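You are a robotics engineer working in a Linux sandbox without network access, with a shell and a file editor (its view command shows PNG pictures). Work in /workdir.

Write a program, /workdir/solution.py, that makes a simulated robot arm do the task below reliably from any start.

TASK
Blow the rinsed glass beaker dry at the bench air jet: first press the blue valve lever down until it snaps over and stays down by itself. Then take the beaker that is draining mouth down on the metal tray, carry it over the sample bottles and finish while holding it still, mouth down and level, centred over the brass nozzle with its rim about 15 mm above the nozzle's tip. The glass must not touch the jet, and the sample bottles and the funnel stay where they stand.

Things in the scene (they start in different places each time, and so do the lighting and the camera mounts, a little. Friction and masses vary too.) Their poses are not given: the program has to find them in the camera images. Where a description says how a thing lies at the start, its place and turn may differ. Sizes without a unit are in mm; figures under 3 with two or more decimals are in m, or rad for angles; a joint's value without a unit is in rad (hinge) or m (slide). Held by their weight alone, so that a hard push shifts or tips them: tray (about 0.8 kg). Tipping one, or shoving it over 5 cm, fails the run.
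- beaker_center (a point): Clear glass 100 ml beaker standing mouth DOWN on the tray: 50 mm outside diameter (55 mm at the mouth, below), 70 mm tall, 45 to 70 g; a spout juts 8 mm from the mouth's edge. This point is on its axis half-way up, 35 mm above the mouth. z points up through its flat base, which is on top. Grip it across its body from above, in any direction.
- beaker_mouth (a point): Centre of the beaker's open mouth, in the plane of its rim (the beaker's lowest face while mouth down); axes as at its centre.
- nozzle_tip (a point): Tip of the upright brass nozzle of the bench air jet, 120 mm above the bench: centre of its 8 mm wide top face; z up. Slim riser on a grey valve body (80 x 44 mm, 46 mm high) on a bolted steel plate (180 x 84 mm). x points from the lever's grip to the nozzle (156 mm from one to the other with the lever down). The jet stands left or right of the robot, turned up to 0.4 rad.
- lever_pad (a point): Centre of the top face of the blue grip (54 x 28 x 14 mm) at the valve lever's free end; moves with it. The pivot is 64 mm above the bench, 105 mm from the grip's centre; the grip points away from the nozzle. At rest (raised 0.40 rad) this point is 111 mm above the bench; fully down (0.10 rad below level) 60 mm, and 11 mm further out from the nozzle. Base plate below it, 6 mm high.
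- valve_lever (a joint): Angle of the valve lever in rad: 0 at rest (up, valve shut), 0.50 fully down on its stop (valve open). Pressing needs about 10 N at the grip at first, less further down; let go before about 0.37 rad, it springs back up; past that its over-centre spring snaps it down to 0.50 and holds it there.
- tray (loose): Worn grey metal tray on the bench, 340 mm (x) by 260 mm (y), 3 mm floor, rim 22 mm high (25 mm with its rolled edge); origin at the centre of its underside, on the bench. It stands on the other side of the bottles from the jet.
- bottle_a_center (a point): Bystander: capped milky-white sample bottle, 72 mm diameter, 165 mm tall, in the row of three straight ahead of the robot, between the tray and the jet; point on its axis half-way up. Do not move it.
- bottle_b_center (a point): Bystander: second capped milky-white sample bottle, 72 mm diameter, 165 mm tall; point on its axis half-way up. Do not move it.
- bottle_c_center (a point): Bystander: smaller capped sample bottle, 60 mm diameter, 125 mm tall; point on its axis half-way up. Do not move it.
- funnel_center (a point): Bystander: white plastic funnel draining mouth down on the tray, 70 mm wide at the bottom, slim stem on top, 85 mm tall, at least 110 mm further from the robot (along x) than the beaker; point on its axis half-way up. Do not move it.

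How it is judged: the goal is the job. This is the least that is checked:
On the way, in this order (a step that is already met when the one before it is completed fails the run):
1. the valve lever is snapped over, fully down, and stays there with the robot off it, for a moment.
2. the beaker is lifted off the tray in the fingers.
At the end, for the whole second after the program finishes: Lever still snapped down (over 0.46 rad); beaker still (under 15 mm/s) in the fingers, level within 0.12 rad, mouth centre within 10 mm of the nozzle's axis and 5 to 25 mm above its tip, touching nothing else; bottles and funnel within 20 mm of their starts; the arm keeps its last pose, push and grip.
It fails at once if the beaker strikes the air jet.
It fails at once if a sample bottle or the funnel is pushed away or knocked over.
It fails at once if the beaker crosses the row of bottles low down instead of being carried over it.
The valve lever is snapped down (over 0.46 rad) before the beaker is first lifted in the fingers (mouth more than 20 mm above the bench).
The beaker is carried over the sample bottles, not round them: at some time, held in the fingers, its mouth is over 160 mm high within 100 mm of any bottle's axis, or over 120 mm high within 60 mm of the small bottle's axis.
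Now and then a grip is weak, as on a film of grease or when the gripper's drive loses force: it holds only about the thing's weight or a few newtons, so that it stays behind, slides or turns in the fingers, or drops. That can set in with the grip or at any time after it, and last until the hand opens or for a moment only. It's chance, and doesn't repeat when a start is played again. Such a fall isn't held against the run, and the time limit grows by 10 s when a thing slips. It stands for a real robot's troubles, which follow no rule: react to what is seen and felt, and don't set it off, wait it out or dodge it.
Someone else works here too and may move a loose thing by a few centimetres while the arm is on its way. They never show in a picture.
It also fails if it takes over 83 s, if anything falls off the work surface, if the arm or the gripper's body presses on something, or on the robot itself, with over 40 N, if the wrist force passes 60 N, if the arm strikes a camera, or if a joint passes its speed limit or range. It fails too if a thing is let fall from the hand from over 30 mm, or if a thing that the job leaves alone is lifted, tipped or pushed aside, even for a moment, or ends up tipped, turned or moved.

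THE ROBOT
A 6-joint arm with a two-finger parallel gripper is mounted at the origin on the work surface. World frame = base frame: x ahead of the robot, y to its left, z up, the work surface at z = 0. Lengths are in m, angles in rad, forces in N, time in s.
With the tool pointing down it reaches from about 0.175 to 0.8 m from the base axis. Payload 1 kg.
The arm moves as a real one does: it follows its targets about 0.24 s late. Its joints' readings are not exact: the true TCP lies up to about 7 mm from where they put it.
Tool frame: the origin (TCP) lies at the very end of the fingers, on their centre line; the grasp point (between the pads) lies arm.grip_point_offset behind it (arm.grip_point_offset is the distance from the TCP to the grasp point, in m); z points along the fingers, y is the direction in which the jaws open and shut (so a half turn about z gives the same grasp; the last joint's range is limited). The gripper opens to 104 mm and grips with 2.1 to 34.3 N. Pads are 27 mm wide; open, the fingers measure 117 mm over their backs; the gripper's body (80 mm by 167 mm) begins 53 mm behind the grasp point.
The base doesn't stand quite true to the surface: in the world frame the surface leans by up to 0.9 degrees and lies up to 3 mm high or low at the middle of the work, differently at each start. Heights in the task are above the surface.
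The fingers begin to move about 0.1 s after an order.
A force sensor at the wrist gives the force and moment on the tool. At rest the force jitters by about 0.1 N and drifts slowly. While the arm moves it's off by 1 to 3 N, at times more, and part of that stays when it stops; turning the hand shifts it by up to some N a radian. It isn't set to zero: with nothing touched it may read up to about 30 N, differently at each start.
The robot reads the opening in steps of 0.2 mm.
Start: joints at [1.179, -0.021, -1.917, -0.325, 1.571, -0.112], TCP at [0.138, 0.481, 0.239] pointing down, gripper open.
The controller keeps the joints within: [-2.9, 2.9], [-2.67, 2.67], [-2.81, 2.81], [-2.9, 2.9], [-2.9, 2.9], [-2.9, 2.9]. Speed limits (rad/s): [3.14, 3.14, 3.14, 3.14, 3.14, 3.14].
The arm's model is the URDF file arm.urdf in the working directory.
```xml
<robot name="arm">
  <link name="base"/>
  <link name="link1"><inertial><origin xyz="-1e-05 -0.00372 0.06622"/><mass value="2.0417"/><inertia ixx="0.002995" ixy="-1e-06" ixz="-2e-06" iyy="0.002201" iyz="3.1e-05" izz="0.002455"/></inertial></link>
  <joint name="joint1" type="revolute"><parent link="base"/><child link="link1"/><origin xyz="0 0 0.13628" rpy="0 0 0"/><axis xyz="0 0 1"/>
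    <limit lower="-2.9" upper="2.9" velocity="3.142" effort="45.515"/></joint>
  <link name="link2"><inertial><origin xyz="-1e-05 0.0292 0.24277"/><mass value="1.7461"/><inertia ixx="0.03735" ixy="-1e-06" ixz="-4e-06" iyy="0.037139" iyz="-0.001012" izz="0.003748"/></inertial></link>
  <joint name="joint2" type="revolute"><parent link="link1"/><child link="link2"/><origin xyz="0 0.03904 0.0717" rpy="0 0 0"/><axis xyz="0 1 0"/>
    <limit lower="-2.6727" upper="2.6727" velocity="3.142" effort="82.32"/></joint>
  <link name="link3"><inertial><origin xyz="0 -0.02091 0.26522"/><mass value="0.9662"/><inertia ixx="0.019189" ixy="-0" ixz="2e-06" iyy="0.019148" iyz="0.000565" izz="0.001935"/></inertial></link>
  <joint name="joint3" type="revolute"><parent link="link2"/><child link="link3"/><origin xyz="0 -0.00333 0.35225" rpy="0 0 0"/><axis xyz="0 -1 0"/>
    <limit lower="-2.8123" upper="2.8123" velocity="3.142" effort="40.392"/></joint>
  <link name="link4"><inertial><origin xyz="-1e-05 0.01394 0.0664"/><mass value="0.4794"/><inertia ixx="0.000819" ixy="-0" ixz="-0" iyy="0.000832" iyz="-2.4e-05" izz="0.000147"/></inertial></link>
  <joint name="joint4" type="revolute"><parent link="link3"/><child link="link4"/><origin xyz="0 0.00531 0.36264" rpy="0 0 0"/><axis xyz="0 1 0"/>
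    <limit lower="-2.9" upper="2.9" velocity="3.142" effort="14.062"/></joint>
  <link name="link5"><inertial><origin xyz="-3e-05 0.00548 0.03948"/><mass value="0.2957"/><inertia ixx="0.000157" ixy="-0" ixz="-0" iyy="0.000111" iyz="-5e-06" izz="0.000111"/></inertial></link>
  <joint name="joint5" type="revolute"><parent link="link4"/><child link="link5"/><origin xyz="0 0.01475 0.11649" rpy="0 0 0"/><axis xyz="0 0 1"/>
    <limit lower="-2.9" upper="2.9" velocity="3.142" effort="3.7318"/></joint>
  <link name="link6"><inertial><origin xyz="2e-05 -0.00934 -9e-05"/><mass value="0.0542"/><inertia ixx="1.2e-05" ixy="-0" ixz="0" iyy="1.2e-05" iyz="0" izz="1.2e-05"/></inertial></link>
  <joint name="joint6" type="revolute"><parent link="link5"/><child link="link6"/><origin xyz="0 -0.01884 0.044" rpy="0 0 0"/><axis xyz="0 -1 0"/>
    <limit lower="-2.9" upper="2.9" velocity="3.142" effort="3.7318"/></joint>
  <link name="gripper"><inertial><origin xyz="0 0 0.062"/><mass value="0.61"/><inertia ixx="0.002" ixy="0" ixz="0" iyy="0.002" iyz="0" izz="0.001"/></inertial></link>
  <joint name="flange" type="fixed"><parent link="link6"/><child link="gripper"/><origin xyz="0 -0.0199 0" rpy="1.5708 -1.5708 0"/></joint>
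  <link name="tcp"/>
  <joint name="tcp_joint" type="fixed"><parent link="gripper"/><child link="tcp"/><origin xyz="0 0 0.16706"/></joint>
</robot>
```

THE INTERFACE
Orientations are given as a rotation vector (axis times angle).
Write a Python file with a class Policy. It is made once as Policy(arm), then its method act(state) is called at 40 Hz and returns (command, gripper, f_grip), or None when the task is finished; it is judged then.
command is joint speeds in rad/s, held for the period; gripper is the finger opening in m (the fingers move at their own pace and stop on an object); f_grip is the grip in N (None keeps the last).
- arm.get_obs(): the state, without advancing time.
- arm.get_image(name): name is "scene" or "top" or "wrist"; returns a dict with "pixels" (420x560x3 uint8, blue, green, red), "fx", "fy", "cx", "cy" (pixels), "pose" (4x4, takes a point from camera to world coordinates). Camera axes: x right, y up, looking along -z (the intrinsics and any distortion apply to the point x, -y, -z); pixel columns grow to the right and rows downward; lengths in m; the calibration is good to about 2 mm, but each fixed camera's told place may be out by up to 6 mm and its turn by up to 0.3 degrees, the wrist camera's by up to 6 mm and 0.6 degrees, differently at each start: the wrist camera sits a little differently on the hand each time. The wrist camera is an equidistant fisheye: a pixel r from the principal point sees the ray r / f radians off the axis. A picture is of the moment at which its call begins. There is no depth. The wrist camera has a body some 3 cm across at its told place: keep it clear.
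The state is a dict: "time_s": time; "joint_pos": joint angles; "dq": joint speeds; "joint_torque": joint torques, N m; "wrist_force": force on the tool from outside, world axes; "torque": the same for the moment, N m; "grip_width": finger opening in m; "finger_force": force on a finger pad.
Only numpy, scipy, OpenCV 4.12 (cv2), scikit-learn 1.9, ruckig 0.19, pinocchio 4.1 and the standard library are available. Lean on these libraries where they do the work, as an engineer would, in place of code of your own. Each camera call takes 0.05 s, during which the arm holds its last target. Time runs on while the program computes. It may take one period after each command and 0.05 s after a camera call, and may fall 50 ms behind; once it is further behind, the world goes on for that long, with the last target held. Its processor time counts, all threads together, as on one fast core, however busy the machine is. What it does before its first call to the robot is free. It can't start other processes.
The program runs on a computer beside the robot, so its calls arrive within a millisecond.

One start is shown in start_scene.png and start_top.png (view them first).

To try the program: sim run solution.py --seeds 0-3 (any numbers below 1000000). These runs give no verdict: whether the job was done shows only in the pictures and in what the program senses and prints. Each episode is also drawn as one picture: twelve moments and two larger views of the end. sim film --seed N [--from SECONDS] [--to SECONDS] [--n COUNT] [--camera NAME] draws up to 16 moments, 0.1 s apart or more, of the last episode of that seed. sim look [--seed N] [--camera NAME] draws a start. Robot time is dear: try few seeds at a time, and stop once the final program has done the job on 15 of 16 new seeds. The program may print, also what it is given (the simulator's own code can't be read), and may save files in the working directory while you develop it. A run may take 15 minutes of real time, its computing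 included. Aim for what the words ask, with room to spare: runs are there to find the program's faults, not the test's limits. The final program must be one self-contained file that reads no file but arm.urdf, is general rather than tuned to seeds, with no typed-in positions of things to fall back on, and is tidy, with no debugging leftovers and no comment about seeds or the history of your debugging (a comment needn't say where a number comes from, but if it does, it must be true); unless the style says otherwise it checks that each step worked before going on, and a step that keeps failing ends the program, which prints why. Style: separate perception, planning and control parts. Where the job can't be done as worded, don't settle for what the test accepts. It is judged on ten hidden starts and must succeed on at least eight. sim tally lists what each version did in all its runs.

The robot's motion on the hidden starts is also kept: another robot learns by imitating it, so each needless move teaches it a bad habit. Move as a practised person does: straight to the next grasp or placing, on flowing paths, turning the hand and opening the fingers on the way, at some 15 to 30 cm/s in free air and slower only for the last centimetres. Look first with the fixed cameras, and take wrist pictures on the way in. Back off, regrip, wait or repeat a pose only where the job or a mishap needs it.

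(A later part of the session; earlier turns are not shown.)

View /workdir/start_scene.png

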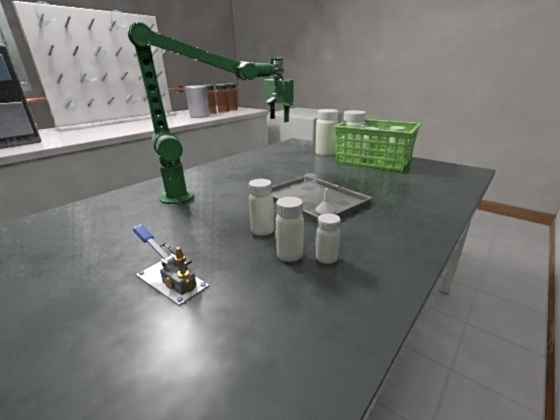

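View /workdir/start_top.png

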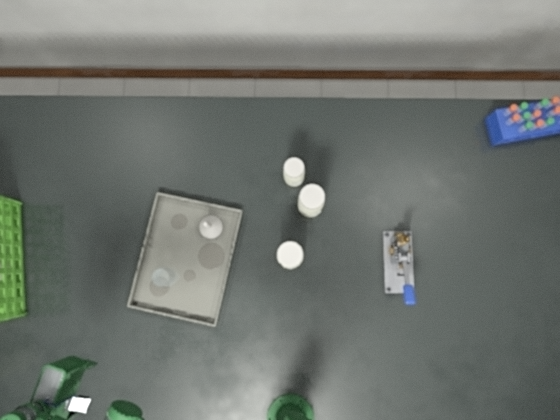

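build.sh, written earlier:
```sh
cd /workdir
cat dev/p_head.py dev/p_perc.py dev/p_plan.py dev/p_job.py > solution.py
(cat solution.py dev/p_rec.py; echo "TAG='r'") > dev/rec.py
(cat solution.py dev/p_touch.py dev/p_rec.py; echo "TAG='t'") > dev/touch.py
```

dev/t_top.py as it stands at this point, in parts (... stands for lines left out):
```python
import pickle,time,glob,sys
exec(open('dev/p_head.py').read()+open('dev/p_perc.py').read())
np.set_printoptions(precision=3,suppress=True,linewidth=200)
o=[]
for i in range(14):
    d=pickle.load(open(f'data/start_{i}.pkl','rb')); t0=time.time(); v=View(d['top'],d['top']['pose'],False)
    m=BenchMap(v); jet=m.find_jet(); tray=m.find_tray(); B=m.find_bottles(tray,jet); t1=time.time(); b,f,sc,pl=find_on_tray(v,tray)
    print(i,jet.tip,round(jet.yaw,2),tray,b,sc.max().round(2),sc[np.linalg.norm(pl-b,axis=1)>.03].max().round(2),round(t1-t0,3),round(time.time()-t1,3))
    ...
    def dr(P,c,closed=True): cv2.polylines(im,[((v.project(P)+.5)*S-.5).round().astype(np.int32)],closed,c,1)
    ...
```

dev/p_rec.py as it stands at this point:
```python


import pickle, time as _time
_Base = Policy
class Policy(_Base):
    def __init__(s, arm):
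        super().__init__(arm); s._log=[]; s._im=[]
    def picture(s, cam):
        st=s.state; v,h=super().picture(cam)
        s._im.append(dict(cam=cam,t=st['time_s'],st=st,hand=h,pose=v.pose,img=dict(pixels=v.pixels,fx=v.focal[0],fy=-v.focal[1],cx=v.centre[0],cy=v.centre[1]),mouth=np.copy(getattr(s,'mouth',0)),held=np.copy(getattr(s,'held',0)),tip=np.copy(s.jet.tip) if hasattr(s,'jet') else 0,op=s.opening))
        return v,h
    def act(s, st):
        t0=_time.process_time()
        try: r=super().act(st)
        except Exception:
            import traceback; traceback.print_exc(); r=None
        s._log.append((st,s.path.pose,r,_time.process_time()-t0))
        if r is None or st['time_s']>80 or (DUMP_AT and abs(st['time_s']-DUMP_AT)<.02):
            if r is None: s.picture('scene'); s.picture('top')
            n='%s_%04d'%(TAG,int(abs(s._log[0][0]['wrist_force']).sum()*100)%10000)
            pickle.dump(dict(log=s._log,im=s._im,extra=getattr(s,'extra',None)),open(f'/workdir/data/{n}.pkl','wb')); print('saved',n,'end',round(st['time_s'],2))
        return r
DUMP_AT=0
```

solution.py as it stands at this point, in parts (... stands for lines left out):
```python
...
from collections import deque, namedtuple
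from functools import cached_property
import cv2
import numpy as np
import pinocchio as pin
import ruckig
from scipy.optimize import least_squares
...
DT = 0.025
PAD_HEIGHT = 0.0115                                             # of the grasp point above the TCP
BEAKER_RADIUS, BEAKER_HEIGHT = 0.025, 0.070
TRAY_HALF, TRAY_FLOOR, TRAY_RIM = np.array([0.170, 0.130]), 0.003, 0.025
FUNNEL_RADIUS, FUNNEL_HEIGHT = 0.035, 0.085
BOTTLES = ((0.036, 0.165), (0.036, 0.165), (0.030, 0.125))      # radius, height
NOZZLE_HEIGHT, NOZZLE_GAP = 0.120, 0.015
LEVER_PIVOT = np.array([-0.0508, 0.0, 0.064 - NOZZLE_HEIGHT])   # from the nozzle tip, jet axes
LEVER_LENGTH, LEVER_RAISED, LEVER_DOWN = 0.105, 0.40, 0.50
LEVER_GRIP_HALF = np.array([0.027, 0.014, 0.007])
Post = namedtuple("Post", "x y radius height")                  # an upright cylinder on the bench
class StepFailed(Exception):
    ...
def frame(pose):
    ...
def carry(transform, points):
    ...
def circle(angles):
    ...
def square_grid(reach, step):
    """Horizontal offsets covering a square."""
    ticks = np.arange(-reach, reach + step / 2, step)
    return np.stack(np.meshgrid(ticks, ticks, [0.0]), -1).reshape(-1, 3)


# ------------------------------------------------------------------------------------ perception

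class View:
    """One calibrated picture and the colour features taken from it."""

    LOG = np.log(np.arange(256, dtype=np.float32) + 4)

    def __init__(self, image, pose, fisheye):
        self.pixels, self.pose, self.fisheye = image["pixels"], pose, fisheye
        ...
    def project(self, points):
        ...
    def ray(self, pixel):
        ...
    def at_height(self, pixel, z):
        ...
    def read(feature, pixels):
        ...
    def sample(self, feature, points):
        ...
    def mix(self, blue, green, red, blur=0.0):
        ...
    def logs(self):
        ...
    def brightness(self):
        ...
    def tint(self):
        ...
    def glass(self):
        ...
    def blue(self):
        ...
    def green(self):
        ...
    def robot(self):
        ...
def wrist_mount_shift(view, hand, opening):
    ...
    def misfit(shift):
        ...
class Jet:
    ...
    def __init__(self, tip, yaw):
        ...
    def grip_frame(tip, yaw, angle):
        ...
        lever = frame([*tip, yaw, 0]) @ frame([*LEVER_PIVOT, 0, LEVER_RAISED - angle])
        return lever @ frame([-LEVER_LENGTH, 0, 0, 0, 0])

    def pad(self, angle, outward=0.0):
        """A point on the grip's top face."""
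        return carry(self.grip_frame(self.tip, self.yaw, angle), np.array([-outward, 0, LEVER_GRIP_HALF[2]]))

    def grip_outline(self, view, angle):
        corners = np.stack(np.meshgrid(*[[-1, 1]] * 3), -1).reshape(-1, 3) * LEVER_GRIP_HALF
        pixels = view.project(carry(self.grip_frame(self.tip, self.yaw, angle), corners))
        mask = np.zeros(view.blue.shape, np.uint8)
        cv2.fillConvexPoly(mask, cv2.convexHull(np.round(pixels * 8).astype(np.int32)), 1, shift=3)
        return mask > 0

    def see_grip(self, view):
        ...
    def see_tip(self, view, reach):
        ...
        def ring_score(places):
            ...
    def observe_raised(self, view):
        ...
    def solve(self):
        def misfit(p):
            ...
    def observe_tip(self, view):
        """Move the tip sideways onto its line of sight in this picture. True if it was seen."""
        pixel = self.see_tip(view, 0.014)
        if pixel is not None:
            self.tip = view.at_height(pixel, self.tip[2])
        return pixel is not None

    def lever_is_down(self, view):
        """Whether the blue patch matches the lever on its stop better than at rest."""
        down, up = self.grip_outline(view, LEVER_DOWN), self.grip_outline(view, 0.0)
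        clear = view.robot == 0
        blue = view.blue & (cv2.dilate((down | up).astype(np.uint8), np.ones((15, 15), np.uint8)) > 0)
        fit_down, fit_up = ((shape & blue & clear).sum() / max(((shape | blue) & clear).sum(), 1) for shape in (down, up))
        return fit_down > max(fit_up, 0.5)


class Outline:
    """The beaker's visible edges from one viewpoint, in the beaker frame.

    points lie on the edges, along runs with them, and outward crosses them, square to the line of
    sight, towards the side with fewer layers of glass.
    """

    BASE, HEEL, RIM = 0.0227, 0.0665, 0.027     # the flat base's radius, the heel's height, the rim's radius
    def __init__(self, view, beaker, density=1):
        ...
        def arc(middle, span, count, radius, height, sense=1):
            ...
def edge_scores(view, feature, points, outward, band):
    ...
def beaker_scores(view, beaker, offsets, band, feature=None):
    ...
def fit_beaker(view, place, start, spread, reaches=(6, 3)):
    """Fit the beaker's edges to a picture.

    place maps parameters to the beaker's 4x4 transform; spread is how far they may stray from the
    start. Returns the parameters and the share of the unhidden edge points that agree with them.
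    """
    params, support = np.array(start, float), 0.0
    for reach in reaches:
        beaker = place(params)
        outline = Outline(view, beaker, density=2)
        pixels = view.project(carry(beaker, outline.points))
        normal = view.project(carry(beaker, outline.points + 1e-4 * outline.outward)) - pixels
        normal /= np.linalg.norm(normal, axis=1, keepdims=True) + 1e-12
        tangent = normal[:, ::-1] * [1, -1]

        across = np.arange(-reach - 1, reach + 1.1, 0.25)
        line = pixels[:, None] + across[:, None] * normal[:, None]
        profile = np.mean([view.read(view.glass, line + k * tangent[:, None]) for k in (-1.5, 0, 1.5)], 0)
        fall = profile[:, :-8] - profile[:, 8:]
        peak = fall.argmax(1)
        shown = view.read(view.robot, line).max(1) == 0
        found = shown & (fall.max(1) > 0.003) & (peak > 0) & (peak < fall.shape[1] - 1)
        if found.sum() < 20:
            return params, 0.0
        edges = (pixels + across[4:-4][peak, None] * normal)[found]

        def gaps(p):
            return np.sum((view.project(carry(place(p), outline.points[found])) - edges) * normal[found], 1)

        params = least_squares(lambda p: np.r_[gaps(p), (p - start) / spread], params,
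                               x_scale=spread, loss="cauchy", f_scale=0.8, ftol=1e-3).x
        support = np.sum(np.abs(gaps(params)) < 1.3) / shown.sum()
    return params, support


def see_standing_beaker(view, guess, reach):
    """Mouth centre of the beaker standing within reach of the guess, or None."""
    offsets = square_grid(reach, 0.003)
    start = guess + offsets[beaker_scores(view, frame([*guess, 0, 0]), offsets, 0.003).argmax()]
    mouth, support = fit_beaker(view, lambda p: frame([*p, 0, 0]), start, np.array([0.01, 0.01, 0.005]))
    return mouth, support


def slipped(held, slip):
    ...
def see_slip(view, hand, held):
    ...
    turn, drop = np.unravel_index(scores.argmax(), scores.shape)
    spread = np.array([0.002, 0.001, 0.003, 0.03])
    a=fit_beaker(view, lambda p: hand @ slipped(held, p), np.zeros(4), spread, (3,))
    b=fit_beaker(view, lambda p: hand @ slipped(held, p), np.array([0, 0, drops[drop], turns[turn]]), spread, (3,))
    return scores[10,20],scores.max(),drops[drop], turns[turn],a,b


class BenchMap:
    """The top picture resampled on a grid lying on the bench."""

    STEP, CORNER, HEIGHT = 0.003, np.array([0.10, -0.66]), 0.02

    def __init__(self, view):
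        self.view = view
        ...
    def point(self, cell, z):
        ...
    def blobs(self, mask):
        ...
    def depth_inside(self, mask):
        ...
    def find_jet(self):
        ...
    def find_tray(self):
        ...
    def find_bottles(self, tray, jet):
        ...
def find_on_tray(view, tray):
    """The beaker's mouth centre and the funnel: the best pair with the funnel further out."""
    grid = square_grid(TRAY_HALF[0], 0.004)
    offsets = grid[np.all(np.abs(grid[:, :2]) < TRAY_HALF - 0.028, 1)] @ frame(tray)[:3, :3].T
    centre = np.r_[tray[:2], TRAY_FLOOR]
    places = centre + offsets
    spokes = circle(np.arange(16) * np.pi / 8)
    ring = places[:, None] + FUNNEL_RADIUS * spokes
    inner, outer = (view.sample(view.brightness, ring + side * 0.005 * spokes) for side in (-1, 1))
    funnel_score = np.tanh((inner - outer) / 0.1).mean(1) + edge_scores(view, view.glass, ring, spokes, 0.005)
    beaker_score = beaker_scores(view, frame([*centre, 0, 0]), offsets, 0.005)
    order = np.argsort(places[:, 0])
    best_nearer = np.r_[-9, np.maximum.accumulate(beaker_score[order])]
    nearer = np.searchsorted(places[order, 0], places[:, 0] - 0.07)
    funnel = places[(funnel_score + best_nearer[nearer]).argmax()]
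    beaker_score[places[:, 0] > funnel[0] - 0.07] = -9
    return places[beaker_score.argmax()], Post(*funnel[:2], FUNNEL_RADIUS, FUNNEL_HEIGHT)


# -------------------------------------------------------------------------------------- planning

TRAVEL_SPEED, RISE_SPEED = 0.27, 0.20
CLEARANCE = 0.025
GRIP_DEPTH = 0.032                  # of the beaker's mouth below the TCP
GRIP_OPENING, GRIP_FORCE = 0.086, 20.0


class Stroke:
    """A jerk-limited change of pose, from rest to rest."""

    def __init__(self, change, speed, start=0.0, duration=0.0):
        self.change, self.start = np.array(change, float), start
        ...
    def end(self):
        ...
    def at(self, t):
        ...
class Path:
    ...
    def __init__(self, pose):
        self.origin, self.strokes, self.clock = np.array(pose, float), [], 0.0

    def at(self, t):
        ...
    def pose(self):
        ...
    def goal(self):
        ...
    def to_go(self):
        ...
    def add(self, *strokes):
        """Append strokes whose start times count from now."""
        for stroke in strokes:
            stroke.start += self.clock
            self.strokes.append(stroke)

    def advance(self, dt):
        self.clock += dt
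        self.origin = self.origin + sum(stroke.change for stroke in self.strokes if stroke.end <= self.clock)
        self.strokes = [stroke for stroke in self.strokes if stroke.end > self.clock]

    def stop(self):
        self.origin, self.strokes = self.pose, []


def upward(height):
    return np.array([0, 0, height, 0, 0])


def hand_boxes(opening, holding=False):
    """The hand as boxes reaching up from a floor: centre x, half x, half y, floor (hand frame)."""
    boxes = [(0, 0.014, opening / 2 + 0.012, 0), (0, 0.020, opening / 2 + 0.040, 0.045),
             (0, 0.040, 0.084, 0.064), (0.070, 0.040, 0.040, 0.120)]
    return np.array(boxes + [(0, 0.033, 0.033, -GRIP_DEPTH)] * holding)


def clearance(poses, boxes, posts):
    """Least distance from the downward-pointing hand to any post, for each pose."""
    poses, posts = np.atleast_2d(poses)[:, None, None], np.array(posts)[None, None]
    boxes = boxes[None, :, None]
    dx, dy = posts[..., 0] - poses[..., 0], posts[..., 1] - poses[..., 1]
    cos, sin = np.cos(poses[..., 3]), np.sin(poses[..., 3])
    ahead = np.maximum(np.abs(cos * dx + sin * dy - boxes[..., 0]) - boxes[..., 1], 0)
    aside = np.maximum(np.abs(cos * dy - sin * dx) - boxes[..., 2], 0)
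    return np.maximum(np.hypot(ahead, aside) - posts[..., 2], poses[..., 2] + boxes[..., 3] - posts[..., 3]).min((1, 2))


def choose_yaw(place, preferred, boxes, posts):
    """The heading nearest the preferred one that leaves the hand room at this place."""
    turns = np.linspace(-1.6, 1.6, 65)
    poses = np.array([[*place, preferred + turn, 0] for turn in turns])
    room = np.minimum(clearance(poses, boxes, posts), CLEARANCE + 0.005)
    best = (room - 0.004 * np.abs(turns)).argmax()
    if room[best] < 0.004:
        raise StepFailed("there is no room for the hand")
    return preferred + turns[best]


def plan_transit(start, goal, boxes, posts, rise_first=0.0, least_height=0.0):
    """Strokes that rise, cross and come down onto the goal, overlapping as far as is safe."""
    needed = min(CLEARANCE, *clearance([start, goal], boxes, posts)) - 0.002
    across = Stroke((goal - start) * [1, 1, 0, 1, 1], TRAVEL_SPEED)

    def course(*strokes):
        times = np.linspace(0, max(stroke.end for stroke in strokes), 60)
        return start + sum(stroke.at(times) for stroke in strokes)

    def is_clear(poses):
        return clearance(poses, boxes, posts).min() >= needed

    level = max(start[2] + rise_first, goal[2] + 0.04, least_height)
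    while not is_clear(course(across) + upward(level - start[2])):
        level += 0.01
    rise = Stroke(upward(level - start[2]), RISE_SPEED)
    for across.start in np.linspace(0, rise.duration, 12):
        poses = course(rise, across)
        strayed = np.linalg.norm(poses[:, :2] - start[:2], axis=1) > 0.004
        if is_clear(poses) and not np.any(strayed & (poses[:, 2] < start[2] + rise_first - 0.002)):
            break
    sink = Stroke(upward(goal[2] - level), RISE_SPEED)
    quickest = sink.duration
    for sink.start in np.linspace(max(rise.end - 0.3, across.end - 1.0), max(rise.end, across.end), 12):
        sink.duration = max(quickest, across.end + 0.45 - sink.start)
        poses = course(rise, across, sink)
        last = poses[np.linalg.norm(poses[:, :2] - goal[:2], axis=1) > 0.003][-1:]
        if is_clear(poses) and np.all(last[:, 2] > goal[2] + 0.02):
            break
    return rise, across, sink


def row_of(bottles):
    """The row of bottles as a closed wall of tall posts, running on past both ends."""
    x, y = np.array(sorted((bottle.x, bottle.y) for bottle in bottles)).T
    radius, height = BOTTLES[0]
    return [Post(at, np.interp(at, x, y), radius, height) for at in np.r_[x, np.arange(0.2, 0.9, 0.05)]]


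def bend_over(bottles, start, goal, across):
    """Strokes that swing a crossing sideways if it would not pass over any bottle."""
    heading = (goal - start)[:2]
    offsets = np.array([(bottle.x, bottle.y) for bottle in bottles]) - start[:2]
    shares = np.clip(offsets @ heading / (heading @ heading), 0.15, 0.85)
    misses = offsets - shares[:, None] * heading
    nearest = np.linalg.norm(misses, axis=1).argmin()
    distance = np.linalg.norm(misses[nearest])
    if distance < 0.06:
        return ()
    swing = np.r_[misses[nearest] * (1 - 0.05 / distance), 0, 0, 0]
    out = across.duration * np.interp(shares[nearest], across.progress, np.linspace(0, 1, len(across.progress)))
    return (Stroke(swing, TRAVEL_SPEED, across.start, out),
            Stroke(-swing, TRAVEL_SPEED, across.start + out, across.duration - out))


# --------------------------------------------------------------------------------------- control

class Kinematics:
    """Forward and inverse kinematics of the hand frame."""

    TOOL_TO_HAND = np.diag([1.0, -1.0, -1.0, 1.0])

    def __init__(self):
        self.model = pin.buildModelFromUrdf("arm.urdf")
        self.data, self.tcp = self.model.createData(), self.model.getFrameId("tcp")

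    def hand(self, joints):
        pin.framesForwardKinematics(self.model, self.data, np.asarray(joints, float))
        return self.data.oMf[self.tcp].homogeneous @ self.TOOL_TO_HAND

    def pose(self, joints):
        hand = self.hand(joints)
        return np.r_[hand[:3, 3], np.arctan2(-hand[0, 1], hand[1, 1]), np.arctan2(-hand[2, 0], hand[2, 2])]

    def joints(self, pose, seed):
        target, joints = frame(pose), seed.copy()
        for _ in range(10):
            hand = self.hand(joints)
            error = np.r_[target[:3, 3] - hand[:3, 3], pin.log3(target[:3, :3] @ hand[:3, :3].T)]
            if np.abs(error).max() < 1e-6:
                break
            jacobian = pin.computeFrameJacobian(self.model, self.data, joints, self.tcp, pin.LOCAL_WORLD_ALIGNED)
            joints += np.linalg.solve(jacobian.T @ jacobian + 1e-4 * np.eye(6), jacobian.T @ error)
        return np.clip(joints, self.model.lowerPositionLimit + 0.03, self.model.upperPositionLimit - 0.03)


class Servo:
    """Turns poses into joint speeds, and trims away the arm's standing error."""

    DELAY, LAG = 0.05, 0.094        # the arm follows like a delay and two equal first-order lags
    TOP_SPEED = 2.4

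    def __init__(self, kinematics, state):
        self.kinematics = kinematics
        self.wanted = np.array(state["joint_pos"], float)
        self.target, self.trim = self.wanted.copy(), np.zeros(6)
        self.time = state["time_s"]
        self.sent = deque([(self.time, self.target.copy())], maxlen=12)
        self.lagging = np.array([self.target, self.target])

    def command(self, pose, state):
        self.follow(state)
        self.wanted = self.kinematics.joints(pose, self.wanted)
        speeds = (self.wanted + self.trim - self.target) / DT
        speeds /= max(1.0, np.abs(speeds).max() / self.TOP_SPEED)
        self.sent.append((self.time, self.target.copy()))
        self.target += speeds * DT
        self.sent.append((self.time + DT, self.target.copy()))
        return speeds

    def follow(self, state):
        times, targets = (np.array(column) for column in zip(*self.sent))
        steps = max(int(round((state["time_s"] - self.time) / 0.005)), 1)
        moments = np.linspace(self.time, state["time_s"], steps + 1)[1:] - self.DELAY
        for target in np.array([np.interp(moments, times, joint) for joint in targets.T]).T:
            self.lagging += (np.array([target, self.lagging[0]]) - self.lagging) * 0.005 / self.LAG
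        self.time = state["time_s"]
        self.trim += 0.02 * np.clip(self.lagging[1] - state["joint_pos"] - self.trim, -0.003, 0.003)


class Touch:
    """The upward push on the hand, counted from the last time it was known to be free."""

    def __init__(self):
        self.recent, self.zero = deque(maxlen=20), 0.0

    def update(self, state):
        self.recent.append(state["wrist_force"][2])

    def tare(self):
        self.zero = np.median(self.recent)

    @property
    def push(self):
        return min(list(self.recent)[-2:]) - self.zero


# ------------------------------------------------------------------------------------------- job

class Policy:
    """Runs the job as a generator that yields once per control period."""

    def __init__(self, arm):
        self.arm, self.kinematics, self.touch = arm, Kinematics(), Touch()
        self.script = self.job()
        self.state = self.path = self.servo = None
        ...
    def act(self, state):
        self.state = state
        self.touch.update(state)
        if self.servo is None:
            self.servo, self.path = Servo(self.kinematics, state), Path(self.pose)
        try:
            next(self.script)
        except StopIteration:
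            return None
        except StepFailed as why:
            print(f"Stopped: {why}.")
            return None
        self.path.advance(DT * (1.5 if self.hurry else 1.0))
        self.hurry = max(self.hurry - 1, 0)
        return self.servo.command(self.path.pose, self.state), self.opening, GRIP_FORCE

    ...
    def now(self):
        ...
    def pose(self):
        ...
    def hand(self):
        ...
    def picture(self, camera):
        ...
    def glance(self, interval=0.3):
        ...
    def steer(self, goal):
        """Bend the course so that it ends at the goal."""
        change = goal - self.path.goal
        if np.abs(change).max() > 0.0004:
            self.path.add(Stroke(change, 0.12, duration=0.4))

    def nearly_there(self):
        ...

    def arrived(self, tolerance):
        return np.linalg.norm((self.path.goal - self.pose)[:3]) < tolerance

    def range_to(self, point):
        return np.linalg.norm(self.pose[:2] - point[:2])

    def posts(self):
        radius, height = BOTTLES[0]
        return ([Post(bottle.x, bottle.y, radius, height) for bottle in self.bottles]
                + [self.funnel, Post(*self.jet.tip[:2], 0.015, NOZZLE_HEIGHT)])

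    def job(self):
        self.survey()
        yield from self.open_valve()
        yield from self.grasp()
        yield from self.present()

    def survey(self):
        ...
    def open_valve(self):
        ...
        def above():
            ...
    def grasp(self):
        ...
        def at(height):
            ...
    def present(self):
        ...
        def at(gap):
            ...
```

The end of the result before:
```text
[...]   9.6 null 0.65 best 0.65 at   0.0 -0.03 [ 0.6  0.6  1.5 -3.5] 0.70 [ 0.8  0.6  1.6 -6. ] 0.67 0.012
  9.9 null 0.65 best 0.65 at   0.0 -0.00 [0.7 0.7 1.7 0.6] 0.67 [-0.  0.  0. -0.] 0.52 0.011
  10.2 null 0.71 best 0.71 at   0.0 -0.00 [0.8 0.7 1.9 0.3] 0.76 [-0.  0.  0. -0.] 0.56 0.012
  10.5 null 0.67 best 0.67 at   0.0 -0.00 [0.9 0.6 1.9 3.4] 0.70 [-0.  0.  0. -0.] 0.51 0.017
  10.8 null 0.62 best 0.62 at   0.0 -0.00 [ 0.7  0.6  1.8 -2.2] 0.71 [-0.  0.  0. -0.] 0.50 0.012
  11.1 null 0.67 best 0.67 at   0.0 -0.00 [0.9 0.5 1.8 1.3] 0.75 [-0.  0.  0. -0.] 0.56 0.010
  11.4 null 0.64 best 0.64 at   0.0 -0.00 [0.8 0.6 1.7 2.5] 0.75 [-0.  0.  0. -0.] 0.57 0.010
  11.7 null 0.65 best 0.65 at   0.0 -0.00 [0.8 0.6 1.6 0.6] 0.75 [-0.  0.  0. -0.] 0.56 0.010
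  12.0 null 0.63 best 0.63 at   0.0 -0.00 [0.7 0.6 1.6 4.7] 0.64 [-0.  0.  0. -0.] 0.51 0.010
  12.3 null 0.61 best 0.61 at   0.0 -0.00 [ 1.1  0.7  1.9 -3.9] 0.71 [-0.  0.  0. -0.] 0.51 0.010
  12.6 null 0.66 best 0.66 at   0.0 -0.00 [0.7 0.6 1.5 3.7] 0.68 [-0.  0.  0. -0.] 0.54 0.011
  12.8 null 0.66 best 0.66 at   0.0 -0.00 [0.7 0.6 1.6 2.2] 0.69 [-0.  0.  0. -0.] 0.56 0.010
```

```bash
cd /workdir; python - <<'E'
s=open('dev/p_perc.py').read()
s=s.replace('''        params = least_squares(lambda p: np.r_[gaps(p), (p - start) / spread], params,
                               x_scale=spread, loss="cauchy", f_scale=0.8, ftol=1e-3).x
''','''        def misfit(step):
            return np.r_[gaps(params + step * spread), (params - start) / spread + step]

        params = params + spread * least_squares(misfit, 0 * spread, loss="cauchy", f_scale=0.8, ftol=1e-3).x
''')
a=s.index('def see_standing_beaker'); b=s.index('class BenchMap')
s=s[:a]+'''def see_beaker(view, guesses, reach):
    """Pose of the resting beaker, at most reach from one of the guessed poses, or None."""
    offsets = square_grid(reach, 0.003)
    starts = []
    for guess in guesses:
        scores = beaker_scores(view, frame(guess), offsets, 0.003)
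        starts.append((scores.max(), guess + np.r_[offsets[scores.argmax()], 0, 0]))
    fits = []
    for _, start in sorted(starts, key=lambda scored: -scored[0])[:8]:
        free = 5 if is_lying(start) else 3
        spread = np.array([0.01, 0.01, 0.004, 0.15, 0.04])[:free]
        params, support = fit_beaker(view, lambda p: frame(np.r_[p, start[free:]]), start[:free], spread)
        fits.append((support, np.r_[params, start[free:]]))
    support, pose = max(fits, key=lambda fit: fit[0])
    return pose if support > MIN_SUPPORT else None


def resting_poses(middle, floor):
    """Every way the beaker can rest with its middle at this spot: mouth down, mouth up or lying."""
    poses = [np.r_[middle, floor, 0, 0], np.r_[middle, floor + BEAKER_HEIGHT, 0, np.pi]]
    for yaw in np.arange(-12, 12) * np.pi / 12:
        mouth = middle - BEAKER_HEIGHT / 2 * circle(yaw)[:2]
        poses.append(np.r_[mouth, floor + Outline.RIM, yaw, np.pi / 2 + 0.03])
    return poses


def is_lying(beaker):
    return abs(beaker[4] - np.pi / 2) < 0.5


class Held:
    """Where the beaker sits in the hand, followed in the wrist pictures."""

    def __init__(self, transform):
        self.gripped = transform
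        self.slip = np.zeros(4)         # across, along the jaws and up the beaker; turn about the pads

    def after(self, slip):
        axes, pads = self.gripped[:3, :3], np.array([0, 0, PAD_HEIGHT])
        return frame([*(pads + axes @ slip[:3]), 0, slip[3]]) @ frame([*-pads, 0, 0]) @ self.gripped

    @property
    def transform(self):
        return self.after(self.slip)

    @property
    def tilt(self):
        return np.arctan2(self.transform[0, 2], self.transform[2, 2])

    def observe(self, view, hand):
        """Update the slip from a wrist picture. True if the beaker was made out."""
        beaker = hand @ self.transform
        outline = Outline(view, beaker, density=2)
        slides, turns = np.arange(-20, 3) * 0.0015, np.arange(-10, 11) * 0.03
        turned = np.array([carry(hand @ self.after(self.slip + [0, 0, 0, turn]), outline.points) for turn in turns])
        up = hand[:3, :3] @ self.gripped[:3, 2]
        points = turned[:, None].astype(np.float32) + (slides[:, None, None] * up).astype(np.float32)
        outward = (outline.outward @ beaker[:3, :3].T).astype(np.float32)
        scores = edge_scores(view, view.glass, points.reshape(-1, *outward.shape), outward, 0.001)
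        scores = scores.reshape(len(turns), len(slides))
        turn, slide = np.unravel_index(scores.argmax(), scores.shape)
        moved = scores.max() > scores[np.ix_(turns == 0, slides == 0)].item() + 0.1
        start = self.slip + moved * np.array([0, 0, slides[slide], turns[turn]])
        slip, support = fit_beaker(view, lambda p: hand @ self.after(p), start,
                                   np.array([0.002, 0.001, 0.003, 0.03]), (4, 3) if moved else (3,))
        if support > MIN_SUPPORT:
            self.slip = slip if moved else (self.slip + slip) / 2
        return support > MIN_SUPPORT


'''+s[b:]
s=s.replace('''class View:''','''MIN_SUPPORT = 0.36                  # share of the beaker's edges that must be found to trust a fit


class View:''',1)
a=s.index('    def lever_is_down'); b=s.index('class Outline')
s=s[:a]+'''    def see_lever(self, view):
        """The lever angle, at rest or on its stop, that explains the blue patch; None if neither does."""
        shapes = {angle: self.grip_outline(view, angle) for angle in (0.0, LEVER_DOWN)}
        clear = view.robot == 0
        near = cv2.dilate(np.logical_or(*shapes.values()).astype(np.uint8), np.ones((15, 15), np.uint8)) > 0
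        blue = view.blue & near & clear
        overlap = {angle: (shape & blue).sum() / max((shape & clear | blue).sum(), 1) for angle, shape in shapes.items()}
        best = max(overlap, key=overlap.get)
        return best if overlap[best] > 0.5 else None


'''+s[b:]
s=s.replace("return places[beaker_score.argmax()], Post(*funnel[:2], FUNNEL_RADIUS, FUNNEL_HEIGHT)",
"""cone, stem = Post(*funnel[:2], FUNNEL_RADIUS, FUNNEL_HEIGHT / 2), Post(*funnel[:2], 0.012, FUNNEL_HEIGHT)
    return np.r_[places[beaker_score.argmax()], 0, 0], [cone, stem]""").replace("The beaker's mouth centre and the funnel: the best pair","The beaker's pose and the funnel's posts: the best-fitting pair")
s+='''def find_fallen(before, now, near):
    """Spots round a point where the top picture has gained a beaker-sized patch of glass, likeliest first."""
    gained = now.glass - before.glass
    gained[(now.robot > 0) | (before.robot > 0)] = np.nan
    places = np.r_[near, BEAKER_RADIUS] + square_grid(0.36, 0.005)
    spokes = circle(np.arange(16) * np.pi / 8)
    inside = now.sample(gained, places[:, None] + 0.015 * spokes)
    outside = now.sample(gained, places[:, None] + 0.048 * spokes)
    score = np.nan_to_num(np.tanh((inside - outside) / 0.012) - np.tanh(np.abs(outside) / 0.03)).mean(1)
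    spots = []
    while len(spots) < 3 and score.max() > 0.2:
        spots.append(places[score.argmax(), :2])
        score[np.linalg.norm(places[:, :2] - spots[-1], axis=1) < 0.06] = 0
    return spots


'''
open('dev/p_perc.py','w').write(s)

s=open('dev/p_plan.py').read()
s=s.replace('''GRIP_DEPTH = 0.032                  # of the beaker's mouth below the TCP
GRIP_OPENING, GRIP_FORCE = 0.086, 20.0
''','''GRIP_DEPTH = 0.032                  # of the standing beaker's mouth below the TCP
GRIP_OPENING, GRIP_FORCE = 0.086, 20.0
CARRY_HEIGHT = 0.205                # of the mouth, over the bottles
''')
a=s.index('def hand_boxes'); b=s.index('def plan_transit')
s=s[:a]+'''def hand_shape(opening, held=None):
    """The hand, and the beaker if held, as bars along the jaw axis: x, z, half length (hand frame)."""
    fingers = opening / 2 + 0.012
    bars = [(side * x, z, half) for side in (-1, 1) for x, z, half in
            ((0.014, 0.0, fingers), (0.020, 0.045, fingers + 0.028), (0.040, 0.064, 0.084),
             (0.040, 0.115, 0.084), (0.035, 0.165, 0.040))]
    bars += [(0.0, 0.064, 0.084), (0.075, 0.120, 0.040), (0.108, 0.125, 0.040)]
    if held is not None:
        glass = carry(held.transform, np.array([[x, 0, z] for x in (-0.03, 0, 0.03) for z in (0, BEAKER_HEIGHT)]))
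        bars += [(x, z, 0.033) for x, _, z in glass]
    return np.array(bars)


def clearance(poses, shape, posts):
    """Least distance from the hand to any post, for each pose."""
    x, y, z, yaw, pitch = np.atleast_2d(poses).T[:, :, None, None]
    bar_x, bar_z, half = shape.T[:, None, :, None]
    post_x, post_y, radius, height = np.array(posts).T
    dx, dy = post_x - x, post_y - y
    ahead = np.cos(yaw) * dx + np.sin(yaw) * dy - (np.cos(pitch) * bar_x + np.sin(pitch) * bar_z)
    aside = np.maximum(np.abs(np.cos(yaw) * dy - np.sin(yaw) * dx) - half, 0)
    above = z + np.cos(pitch) * bar_z - np.sin(pitch) * bar_x - height
    return np.maximum(np.hypot(ahead, aside) - radius, above).min((1, 2))


def bearing(point):
    return np.arctan2(point[1], point[0])


def choose_yaw(pose_for, preferred, shape, posts):
    """The heading nearest the preferred one whose pose leaves the hand room."""
    turns = np.linspace(-1.6, 1.6, 65)
    room = np.minimum(clearance([pose_for(preferred + turn) for turn in turns], shape, posts), CLEARANCE + 0.005)
    best = (room - 0.004 * np.abs(turns)).argmax()
    if room[best] < 0.002:
        raise StepFailed("there is no room for the hand")
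    return preferred + turns[best]


def grip_pose(beaker, turn):
    """Where the hand grips the beaker. turn is its yaw for a standing one, its pitch for a lying one."""
    if not is_lying(beaker):
        return np.r_[beaker[:3] + [0, 0, GRIP_DEPTH], turn, 0]
    middle = carry(frame(beaker), np.array([0, 0, 0.55 * BEAKER_HEIGHT]))
    off_bearing = (beaker[3] - bearing(middle) + np.pi) % (2 * np.pi) - np.pi
    yaw = bearing(middle) + np.clip(off_bearing, -2.8, 2.8)
    return np.r_[carry(frame([*middle, yaw, turn]), np.array([0, 0, 0.002 - PAD_HEIGHT])), yaw, turn]


def choose_grip(beaker, posts, kinematics, joints):
    """The turn for grip_pose. A lying beaker is taken leaning over its base, so that it can be righted."""
    shape = hand_shape(GRIP_OPENING)
    if not is_lying(beaker):
        return choose_yaw(lambda yaw: grip_pose(beaker, yaw), bearing(beaker), shape, posts)
    for pitch in (0.6, 0.45, 0.3, 0.15):
        pose = grip_pose(beaker, pitch)
        wrist = kinematics.wrist_points(pose, joints)
        if wrist is not None and clearance(pose, shape, posts)[0] > 0.004 and \\
                clearance(np.pad(wrist, ((0, 0), (0, 2))), np.zeros((1, 3)), posts).min() > 0.05:
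            return pitch
    raise StepFailed("there is no room to grip the fallen beaker")


def holding_pose(mouth, yaw, held):
    """The hand's pose that has the held beaker level, with its mouth at the given point."""
    pitch = -held.tilt if abs(held.tilt) > 0.035 else 0.0
    return np.r_[mouth - frame([0, 0, 0, yaw, pitch])[:3, :3] @ held.transform[:3, 3], yaw, pitch]


'''+s[b:]
s=s.replace("goal, boxes, posts, rise_first","goal, shape, posts, rise_first").replace("goal], boxes, posts","goal], shape, posts").replace("clearance(poses, boxes, posts)","clearance(poses, shape, posts)")
s=s.replace('''    def joints(self, pose, seed):''','''    def wrist_points(self, pose, joints):
        """Where the wrist's joints are when the hand has this pose; None if it is out of reach."""
        for between in np.linspace(self.pose(joints), pose, 12):
            joints = self.joints(between, joints)
        if np.abs(self.hand(joints) - frame(pose)).max() > 0.002:
            return None
        return np.array([self.data.oMi[index].translation for index in (4, 5)])

    def joints(self, pose, seed):''')
s=s.replace('''    def pose(self, joints):
        hand = self.hand(joints)
        return np.r_[hand[:3, 3], np.arctan2(-hand[0, 1], hand[1, 1]), np.arctan2(-hand[2, 0], hand[2, 2])]
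''','''    def pose(self, joints):
        hand = self.hand(joints)
        yaw = joints[0] + (np.arctan2(-hand[0, 1], hand[1, 1]) - joints[0] + np.pi) % (2 * np.pi) - np.pi
        return np.r_[hand[:3, 3], yaw, np.arctan2(-hand[2, 0], hand[2, 2])]
''')
s=s.replace('''def row_of(bottles):''','''def free_spot(near, side, posts):
    """The nearest place on the open bench, on one side of the bottles, to stand the beaker."""
    spots = np.r_[near, 0] + square_grid(0.3, 0.02)
    reach = np.linalg.norm(spots, axis=1)
    room = clearance(np.pad(spots, ((0, 0), (0, 2))), np.zeros((1, 3)), [post._replace(height=-1) for post in posts])
    good = spots[(room > 0.11) & (reach > 0.3) & (reach < 0.72) & (spots[:, 1] * side > 0.1), :2]
    return good[np.linalg.norm(good - near, axis=1).argmin()]


def row_of(bottles):''').replace('''    room = clearance(np.pad(spots, ((0, 0), (0, 2))), np.zeros((1, 3)), [post._replace(height=-1) for post in posts])
''','''    room = np.min([np.hypot(spots[:, 0] - post.x, spots[:, 1] - post.y) - post.radius for post in posts], 0)
''')
open('dev/p_plan.py','w').write(s)
E
cat > dev/p_job.py <<'E'
# ------------------------------------------------------------------------------------------- job

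LEVER_TRIES, GRIP_TRIES = 3, 6
WEAK_GRIP = 5.0                     # N on a finger pad


class Mishap(Exception):
    """The beaker is not in a firm grip, but the job can go on."""


class Slipping(Mishap):
    pass


class Dropped(Mishap):
    pass


class Policy:
    """Runs the job as a generator that yields once per control period."""

    def __init__(self, arm):
        self.arm, self.kinematics, self.touch = arm, Kinematics(), Touch()
        self.script = self.job()
        self.state = self.path = self.servo = None
        self.opening, self.next_look, self.hurry = 0.104, 0.0, 0
        self.mount_shift = np.zeros(3)
        self.first_top = self.jet = self.tray = self.bottles = self.funnel = None
        self.beaker = self.grip_turn = self.held = None
        self.carried_over = False

    def act(self, state):
        self.state = state
        self.touch.update(state)
        if self.servo is None:
            self.servo, self.path = Servo(self.kinematics, state), Path(self.pose)
        try:
            next(self.script)
        except StopIteration:
            return None
        except StepFailed as why:
            print(f"Stopped: {why}.")
            return None
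        self.path.advance(DT * (1.5 if self.hurry else 1.0))
        self.hurry = max(self.hurry - 1, 0)
        return self.servo.command(self.path.pose, self.state), self.opening, GRIP_FORCE

    # --- senses and small moves

    @property
    def now(self):
        return self.state["time_s"]

    @property
    def hand(self):
        return self.kinematics.hand(self.state["joint_pos"])

    @property
    def pose(self):
        return self.kinematics.pose(self.state["joint_pos"])

    @property
    def mouth_in_hand(self):
        return (self.hand @ self.held.transform)[:3, 3]

    def range_to(self, point):
        return np.linalg.norm(self.pose[:2] - point[:2])

    def posts(self):
        radius, height = BOTTLES[0]
        return [Post(bottle.x, bottle.y, radius, height) for bottle in self.bottles] + self.funnel + self.jet.posts()

    def picture(self, camera):
        """A picture, and the hand's transform when it was taken."""
        hand = self.kinematics.hand(self.arm.get_obs()["joint_pos"])
        image = self.arm.get_image(camera)
        self.state = self.arm.get_obs()
        pose = np.array(image["pose"])
        if camera == "wrist":
            pose[:3, 3] += hand[:3, :3] @ self.mount_shift
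        return View(image, pose, fisheye=camera == "wrist"), hand

    def glance(self, interval=0.25, wanted=True):
        """One period passes; if a wrist picture is wanted and due, it is taken and returned."""
        if wanted and self.now >= self.next_look and not self.hurry:
            self.hurry = 4      # the arm's target halts during a picture: make that up before and after
        yield
        if self.hurry != 2:
            return None, None
        self.next_look = self.now + interval - 2 * DT
        return self.picture("wrist")

    def wait(self, seconds):
        until = self.now + seconds
        while self.now < until:
            yield

    def steer(self, goal, slack=0.001):
        """Bend the course so that it ends at the goal."""
        change = goal - self.path.goal
        if np.linalg.norm(change[:3]) > slack or np.abs(change[3:]).max() > 0.02:
            self.path.add(Stroke(change, 0.15, duration=0.4))

    def nearly_there(self):
        to_go = self.path.to_go
        return np.linalg.norm(to_go[:2]) < 0.005 and abs(to_go[2]) < 0.010 and np.abs(to_go[3:]).max() < 0.05

    def arrived(self, tolerance):
        if np.linalg.norm((self.path.goal - self.pose)[:3]) < tolerance:
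            return True
        if self.path.idle > 2.0:
            raise StepFailed("the hand does not reach its goal")
        return False

    def halt(self, back_off=0.0):
        """Give up the course and stay where the hand is, or a little above."""
        self.path = Path(self.pose + upward(back_off))

    def travel(self, goal):
        self.path.add(*plan_transit(self.path.goal, goal, hand_shape(self.opening), self.posts()))
        while not self.arrived(0.004):
            yield

    # --- the job

    def job(self):
        self.survey()
        yield from self.open_valve()
        for _ in range(GRIP_TRIES):
            try:
                yield from self.take_beaker()
                try:
                    yield from self.hold_over_nozzle()
                    return
                except Slipping as mishap:
                    print(f"{self.now:.1f} s: {mishap}; setting the beaker down to grip it again.")
                    yield from self.set_down()
            except Dropped as mishap:
                print(f"{self.now:.1f} s: {mishap}; looking for the beaker.")
                yield from self.find_beaker_again()
            self.head_for_beaker()
        raise StepFailed(f"the beaker was not held after {GRIP_TRIES} tries")

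    def survey(self):
        self.first_top, _ = self.picture("top")
        bench = BenchMap(self.first_top)
        self.jet, self.tray = bench.find_jet(), bench.find_tray()
        self.bottles = bench.find_bottles(self.tray, self.jet)
        wrist, hand = self.picture("wrist")
        self.beaker, self.funnel = find_on_tray(self.first_top, self.tray)
        self.mount_shift = wrist_mount_shift(wrist, hand, self.state["grip_width"])

    def open_valve(self):
        """Press the lever, set off for the beaker, and check on the way up that the lever stays down."""
        for attempt in range(LEVER_TRIES):
            felt_snap = yield from self.press_lever(0.45 + 0.025 * attempt)
            self.head_for_beaker()
            view = None
            while view is None:
                view, _ = yield from self.glance(wanted=self.pose[2] > self.jet.pad(0.0)[2] - 0.005)
            angle = self.jet.see_lever(view)
            if angle == LEVER_DOWN or (angle is None and felt_snap):
                return
            print(f"{self.now:.1f} s: the lever is not down; pressing again.")
            self.path.stop()
        raise StepFailed("the valve lever does not stay down")

    def press_lever(self, angle):
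        """Push the lever to the angle with the shut fingers. True if it resisted and then gave way."""
        jet, shape = self.jet, hand_shape(0.0)
        self.opening = 0.0

        def on_pad(lever_angle, yaw):
            return np.r_[jet.pad(lever_angle, outward=0.004), yaw, 0]

        yaw = choose_yaw(lambda yaw: on_pad(LEVER_DOWN, yaw), bearing(jet.pad(0.0)), shape, self.posts())
        self.path.add(*plan_transit(self.path.goal, on_pad(0.0, yaw) + upward(0.025), shape, self.posts()))
        while not self.nearly_there():
            view, _ = yield from self.glance(0.2, wanted=self.range_to(jet.pad(0.0)) < 0.17)
            if view:
                jet.observe_raised(view)
                self.steer(on_pad(0.0, yaw) + upward(0.025))
        self.touch.tare()
        self.path.add(Stroke(on_pad(angle, yaw) - self.path.goal, 0.07))
        hardest = 0.0
        while not self.arrived(0.003):
            view, _ = yield from self.glance(0.2, wanted=self.pose[2] > jet.pad(0.0)[2] + 0.02)
            if view:
                jet.observe_raised(view)
                self.steer(on_pad(angle, yaw))
            hardest = max(hardest, self.touch.push)
            if self.touch.push > 22:
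                self.halt(0.002)
                return False
        return hardest > 5 and self.touch.push < hardest / 2

    def above_beaker(self):
        """The gripping pose, raised until the fingertips are clear of the glass."""
        return grip_pose(self.beaker, self.grip_turn) + upward(BEAKER_HEIGHT - GRIP_DEPTH + 0.03)

    def head_for_beaker(self):
        """Lay a course to just above the beaker, unless the open fingers are round it already."""
        start = self.path.goal
        if self.opening > 0 and not is_lying(self.beaker) and self.range_to(self.beaker) < 0.008 and abs(start[4]) < 0.3:
            return
        self.grip_turn = choose_grip(self.beaker, self.posts(), self.kinematics, self.servo.wanted)
        self.path.add(*plan_transit(start, self.above_beaker(), hand_shape(GRIP_OPENING), self.posts(),
                                    rise_first=np.clip(0.10 - start[2], 0, 0.06)))

    def track_beaker(self, view, reach):
        """Update the resting beaker's pose. Returns how far it has shifted, or None if it is not seen."""
        seen = see_beaker(view, [self.beaker], reach)
        if seen is None:
            return None
        shift = np.linalg.norm((seen - self.beaker)[:2])
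        self.beaker = seen
        return shift

    def take_beaker(self):
        """Finish the course to the beaker, watching it all the way, and grip it."""
        for _ in range(GRIP_TRIES):
            yield from self.approach_beaker()
            if (yield from self.reach_round_beaker()):
                yield from self.close_on_beaker()
                return
            print(f"{self.now:.1f} s: the beaker is not where it was; coming in again.")
            self.path.add(Stroke(upward(self.above_beaker()[2] - self.path.goal[2]), RISE_SPEED))
            while not self.arrived(0.01):
                yield
            self.steer(self.above_beaker())
        raise StepFailed("the fingers do not get round the beaker")

    def approach_beaker(self):
        misses, shift = 0, None
        while shift is None or not self.nearly_there():
            if self.range_to(self.beaker) < 0.25:
                self.opening = GRIP_OPENING
            view, _ = yield from self.glance(wanted=self.range_to(self.beaker) < 0.15)
            if view is None:
                continue
            shift = self.track_beaker(view, 0.075 if misses else 0.045)
            misses = misses + 1 if shift is None else 0
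            if misses > 3 and self.nearly_there():
                raise Dropped("the beaker is not in sight")
            if shift is not None and self.path.goal[2] > self.beaker[2] + BEAKER_HEIGHT * (not is_lying(self.beaker)):
                if shift > 0.02:
                    self.grip_turn = choose_grip(self.beaker, self.posts(), self.kinematics, self.servo.wanted)
                self.steer(self.above_beaker())

    def reach_round_beaker(self):
        """Lower the open fingers round the beaker. False if it moves or the fingers land on it."""
        self.touch.tare()
        self.path.add(Stroke(grip_pose(self.beaker, self.grip_turn) - self.path.goal, 0.08))
        while not self.arrived(0.004):
            view, _ = yield from self.glance(wanted=self.pose[2] > self.path.goal[2] + 0.012)
            if self.touch.push > 8:
                deep_enough = self.pose[2] < self.path.goal[2] + 0.012
                self.halt(0.002)
                return deep_enough
            shift = self.track_beaker(view, 0.036) if view else None
            if shift is not None and shift > 0.012:
                self.halt()
                return False
            if shift is not None:
                self.steer(grip_pose(self.beaker, self.grip_turn), slack=0.002)
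        return True

    def close_on_beaker(self):
        self.opening = 0.0
        until, width = self.now + 1.0, np.inf
        while self.now < until and (self.state["finger_force"] < 1 or width - self.state["grip_width"] > 0.0003):
            width = self.state["grip_width"]
            yield
        if not 0.044 < self.state["grip_width"] < 0.058:
            raise Dropped("the fingers did not close on the beaker")
        beaker = np.linalg.inv(self.hand) @ frame(self.beaker)
        self.held = Held(frame([beaker[0, 3], 0, beaker[2, 3], 0, np.arctan2(beaker[0, 2], beaker[2, 2])]))

    def watch_grip(self):
        """One period with the beaker in the hand. Returns the picture, if it showed the beaker."""
        view, hand = yield from self.glance()
        if self.state["grip_width"] < 0.040:
            raise Dropped("the fingers are empty")
        return view if view and self.held.observe(view, hand) else None

    def before_the_row(self):
        return self.pose[1] * np.sign(self.beaker[1]) > 0.10 and self.range_to(self.jet.tip) > 0.1 and \
            self.range_to(self.beaker) < 0.12

    def check_grip(self):
        """Close to where it stood, any doubt is reason to put the beaker back; further on only a long slip is."""
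        slide, turn = -self.held.slip[2], abs(self.held.slip[3])
        if self.before_the_row():
            if self.state["finger_force"] < WEAK_GRIP:
                raise Slipping("the grip has lost its force")
            if slide > 0.005 or turn > 0.10:
                raise Slipping("the beaker moves in the fingers")
        elif slide > 0.018 or turn > 0.35:
            raise Slipping("the beaker is sliding out of the fingers")

    def hold_over_nozzle(self):
        """Lift the beaker, carry it over the bottles and bring it to rest over the nozzle."""
        jet, start, shape = self.jet, self.path.goal, hand_shape(0.05, self.held)

        def over_tip(gap, yaw):
            return holding_pose(jet.tip + [0, 0, gap], yaw, self.held)

        if is_lying(self.beaker):
            preferred = bearing(jet.tip) - 0.9 * np.sign(jet.tip[1])        # the hand leans away from the bottles
        else:
            preferred = bearing(jet.tip) + start[3] - bearing(start)
        yaw = choose_yaw(lambda yaw: over_tip(NOZZLE_GAP, yaw), preferred, shape, self.posts()[:len(self.bottles)])
        goal = over_tip(NOZZLE_GAP + 0.025, yaw)
        crossing = not self.carried_over or start[1] * goal[1] < 0
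        height = over_tip(CARRY_HEIGHT - NOZZLE_HEIGHT, yaw)[2] if crossing else 0.0
        rise, across, sink = plan_transit(start, goal, shape, self.posts() + row_of(self.bottles), 0.04, height)
        self.path.add(rise, across, sink, *(bend_over(self.bottles, start, goal, across) if crossing else ()))

        gap, tip_seen, glass_seen, until = NOZZLE_GAP + 0.025, bool(jet.tip_sightings), -np.inf, self.now + 15
        while self.now < until:
            before = self.held.slip
            view = yield from self.watch_grip()
            self.check_grip()
            mouth = self.mouth_in_hand
            self.carried_over |= mouth[2] > 0.175 and min(np.hypot(*(mouth[:2] - b[:2])) for b in self.bottles) < 0.085
            if view:
                glass_seen = self.now
                if self.range_to(jet.tip) < 0.08:
                    tip_seen |= jet.observe_tip(view)
                    self.steer(over_tip(gap, yaw), slack=0.0015)
                steady = np.linalg.norm((self.held.slip - before)[:3]) < 0.0015
                if gap == NOZZLE_GAP and steady and self.arrived(0.002) and np.abs(self.path.to_go).max() < 0.0005:
                    return
            if gap > NOZZLE_GAP and self.nearly_there() and tip_seen and self.now - glass_seen < 1.0:
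                gap = NOZZLE_GAP
                self.path.add(Stroke(over_tip(gap, yaw) - self.path.goal, 0.06))
        raise StepFailed("the beaker cannot be lined up with the nozzle")

    def floor_at(self, spot):
        """Height of what the beaker would stand on at this spot."""
        on_tray = np.all(np.abs(carry(np.linalg.inv(frame(self.tray)), np.r_[spot, 0])[:2]) < TRAY_HALF)
        return TRAY_FLOOR * on_tray + (self.jet.tip[2] - NOZZLE_HEIGHT) * (spot[1] * self.jet.tip[1] > 0)

    def set_down(self):
        """Put the beaker back where it was, or on the open bench if it is past the bottles, and let go."""
        self.path.stop()
        start, shape, posts = self.path.goal, hand_shape(0.05, self.held), self.posts()
        if is_lying(self.beaker) and self.before_the_row():
            goal = grip_pose(self.beaker, self.grip_turn)
        else:
            if start[1] * self.beaker[1] < 0 or is_lying(self.beaker):
                spot = free_spot(start[:2], np.sign(self.jet.tip[1]), posts)
                self.beaker = np.r_[spot, self.floor_at(spot), 0, 0]
                self.grip_turn = choose_grip(self.beaker, posts, self.kinematics, self.servo.wanted)
            goal = holding_pose(self.beaker[:3], self.grip_turn, self.held)
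        self.touch.tare()
        if np.linalg.norm((goal - start)[:2]) > 0.01:
            self.path.add(*plan_transit(start, goal + upward(0.03), shape, posts))
            while not self.nearly_there():
                yield from self.watch_grip()
        self.path.add(Stroke(goal - self.path.goal, 0.10))
        while not self.arrived(0.002):
            yield from self.watch_grip()
            landed = not is_lying(self.beaker) and self.mouth_in_hand[2] < self.beaker[2] and self.path.to_go[2] <= 0
            if self.touch.push > 6 or (landed and self.path.clock_since_stop > 0.3):
                self.halt()
                break
        self.opening = GRIP_OPENING
        yield from self.wait(0.3)

    def find_beaker_again(self):
        """Look under the hand; failing that, draw the arm out of the top camera's way and look there."""
        self.path.stop()
        self.opening, lost_at = GRIP_OPENING, self.pose
        if lost_at[2] < 0.16:
            self.path.add(Stroke(upward(max(0.13 - self.path.goal[2], 0)), RISE_SPEED))
            while not self.arrived(0.006):
                yield
            seen = see_beaker(self.picture("wrist")[0], resting_poses(self.beaker[:2], self.beaker[2])[:1], 0.06)
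            if seen is not None and not is_lying(self.beaker):
                self.beaker = seen
                return
        yield from self.travel(np.r_[0.21 * circle(bearing(lost_at))[:2], 0.23, bearing(lost_at), 0])
        for spot in find_fallen(self.first_top, self.picture("top")[0], lost_at[:2]):
            yield from self.travel(np.r_[spot - 0.05 * circle(bearing(spot))[:2], 0.20, bearing(spot), 0])
            seen = see_beaker(self.picture("wrist")[0], resting_poses(spot, self.floor_at(spot)), 0.024)
            if seen is not None:
                if seen[4] > 3:
                    raise StepFailed("the beaker has landed mouth up")
                self.beaker = seen
                return
        raise StepFailed("the beaker cannot be found")
E
python - <<'E'
s=open('/workdir/dev/p_job.py').read()
s=s.replace('''            landed = not is_lying(self.beaker) and self.mouth_in_hand[2] < self.beaker[2] and self.path.to_go[2] <= 0
            if self.touch.push > 6 or (landed and self.path.clock_since_stop > 0.3):
''','''            if self.touch.push > 6:
''')
open('/workdir/dev/p_job.py','w').write(s)
s=open('/workdir/dev/p_plan.py').read()
s=s.replace("self.origin, self.strokes, self.clock = np.array(pose, float), [], 0.0\n","self.origin, self.strokes = np.array(pose, float), []\n        self.clock, self.idle = 0.0, 0.0\n")
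s=s.replace("        self.clock += dt\n","        self.clock += dt\n        self.idle = 0.0 if self.strokes else self.idle + dt\n")
s=s.replace('''        for stroke in strokes:
            stroke.start += self.clock''','''        self.idle = 0.0
        for stroke in strokes:
            stroke.start += self.clock''')
open('/workdir/dev/p_plan.py','w').write(s)
s=open('/workdir/dev/p_perc.py').read()
s=s.replace('''    def grip_outline(self''','''    def posts(self):
        """The nozzle, and the valve body with the lowered lever."""
        line = self.tip[:2] - np.array([0.0, 0.04, 0.08, 0.12, 0.16])[:, None] * circle(self.yaw)[:2]
        return [Post(*self.tip[:2], 0.015, self.tip[2])] + [Post(*at, 0.028, 0.075) for at in line[:3]] \\
            + [Post(*at, 0.015, 0.062) for at in line[3:]]

    def grip_outline(self''')
open('/workdir/dev/p_perc.py','w').write(s)
s=open('/workdir/dev/p_rec.py').read()
s=s.replace("mouth=np.copy(getattr(s,'mouth',0)),held=np.copy(getattr(s,'held',0)),tip=np.copy(s.jet.tip) if hasattr(s,'jet') else 0","beaker=np.copy(s.beaker),held=s.held and (s.held.transform,s.held.slip),tip=s.jet and np.copy(s.jet.tip)")
s=s.replace("            if r is None: s.picture","""            if r is None and s.held:
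                T=s.hand@s.held.transform; print('mouth-tip mm',((T[:3,3]-s.jet.tip)*1000).round(1),'tilt',round(float(np.arccos(T[2,2])),3),'slip',(s.held.slip*1000).round(1),'tipz',round(s.jet.tip[2]*1000,1),'n',len(s.jet.tip_sightings),'over',s.carried_over,'minF',round(min(l[0]['finger_force'] for l in s._log[-80:]),1))
            if r is None: s.picture""")
open('/workdir/dev/p_rec.py','w').write(s)
E
sed -i 's/^(cat solution.py dev\/p_touch.*$/(cat solution.py dev\/p_drop.py dev\/p_rec.py; echo "TAG='"'d'"'") > dev\/drop.py/' dev/build.sh; touch dev/p_drop.py; sh dev/build.sh; python -m pyflakes solution.py; python -c "import ast;ast.parse(open('solution.py').read())"
```

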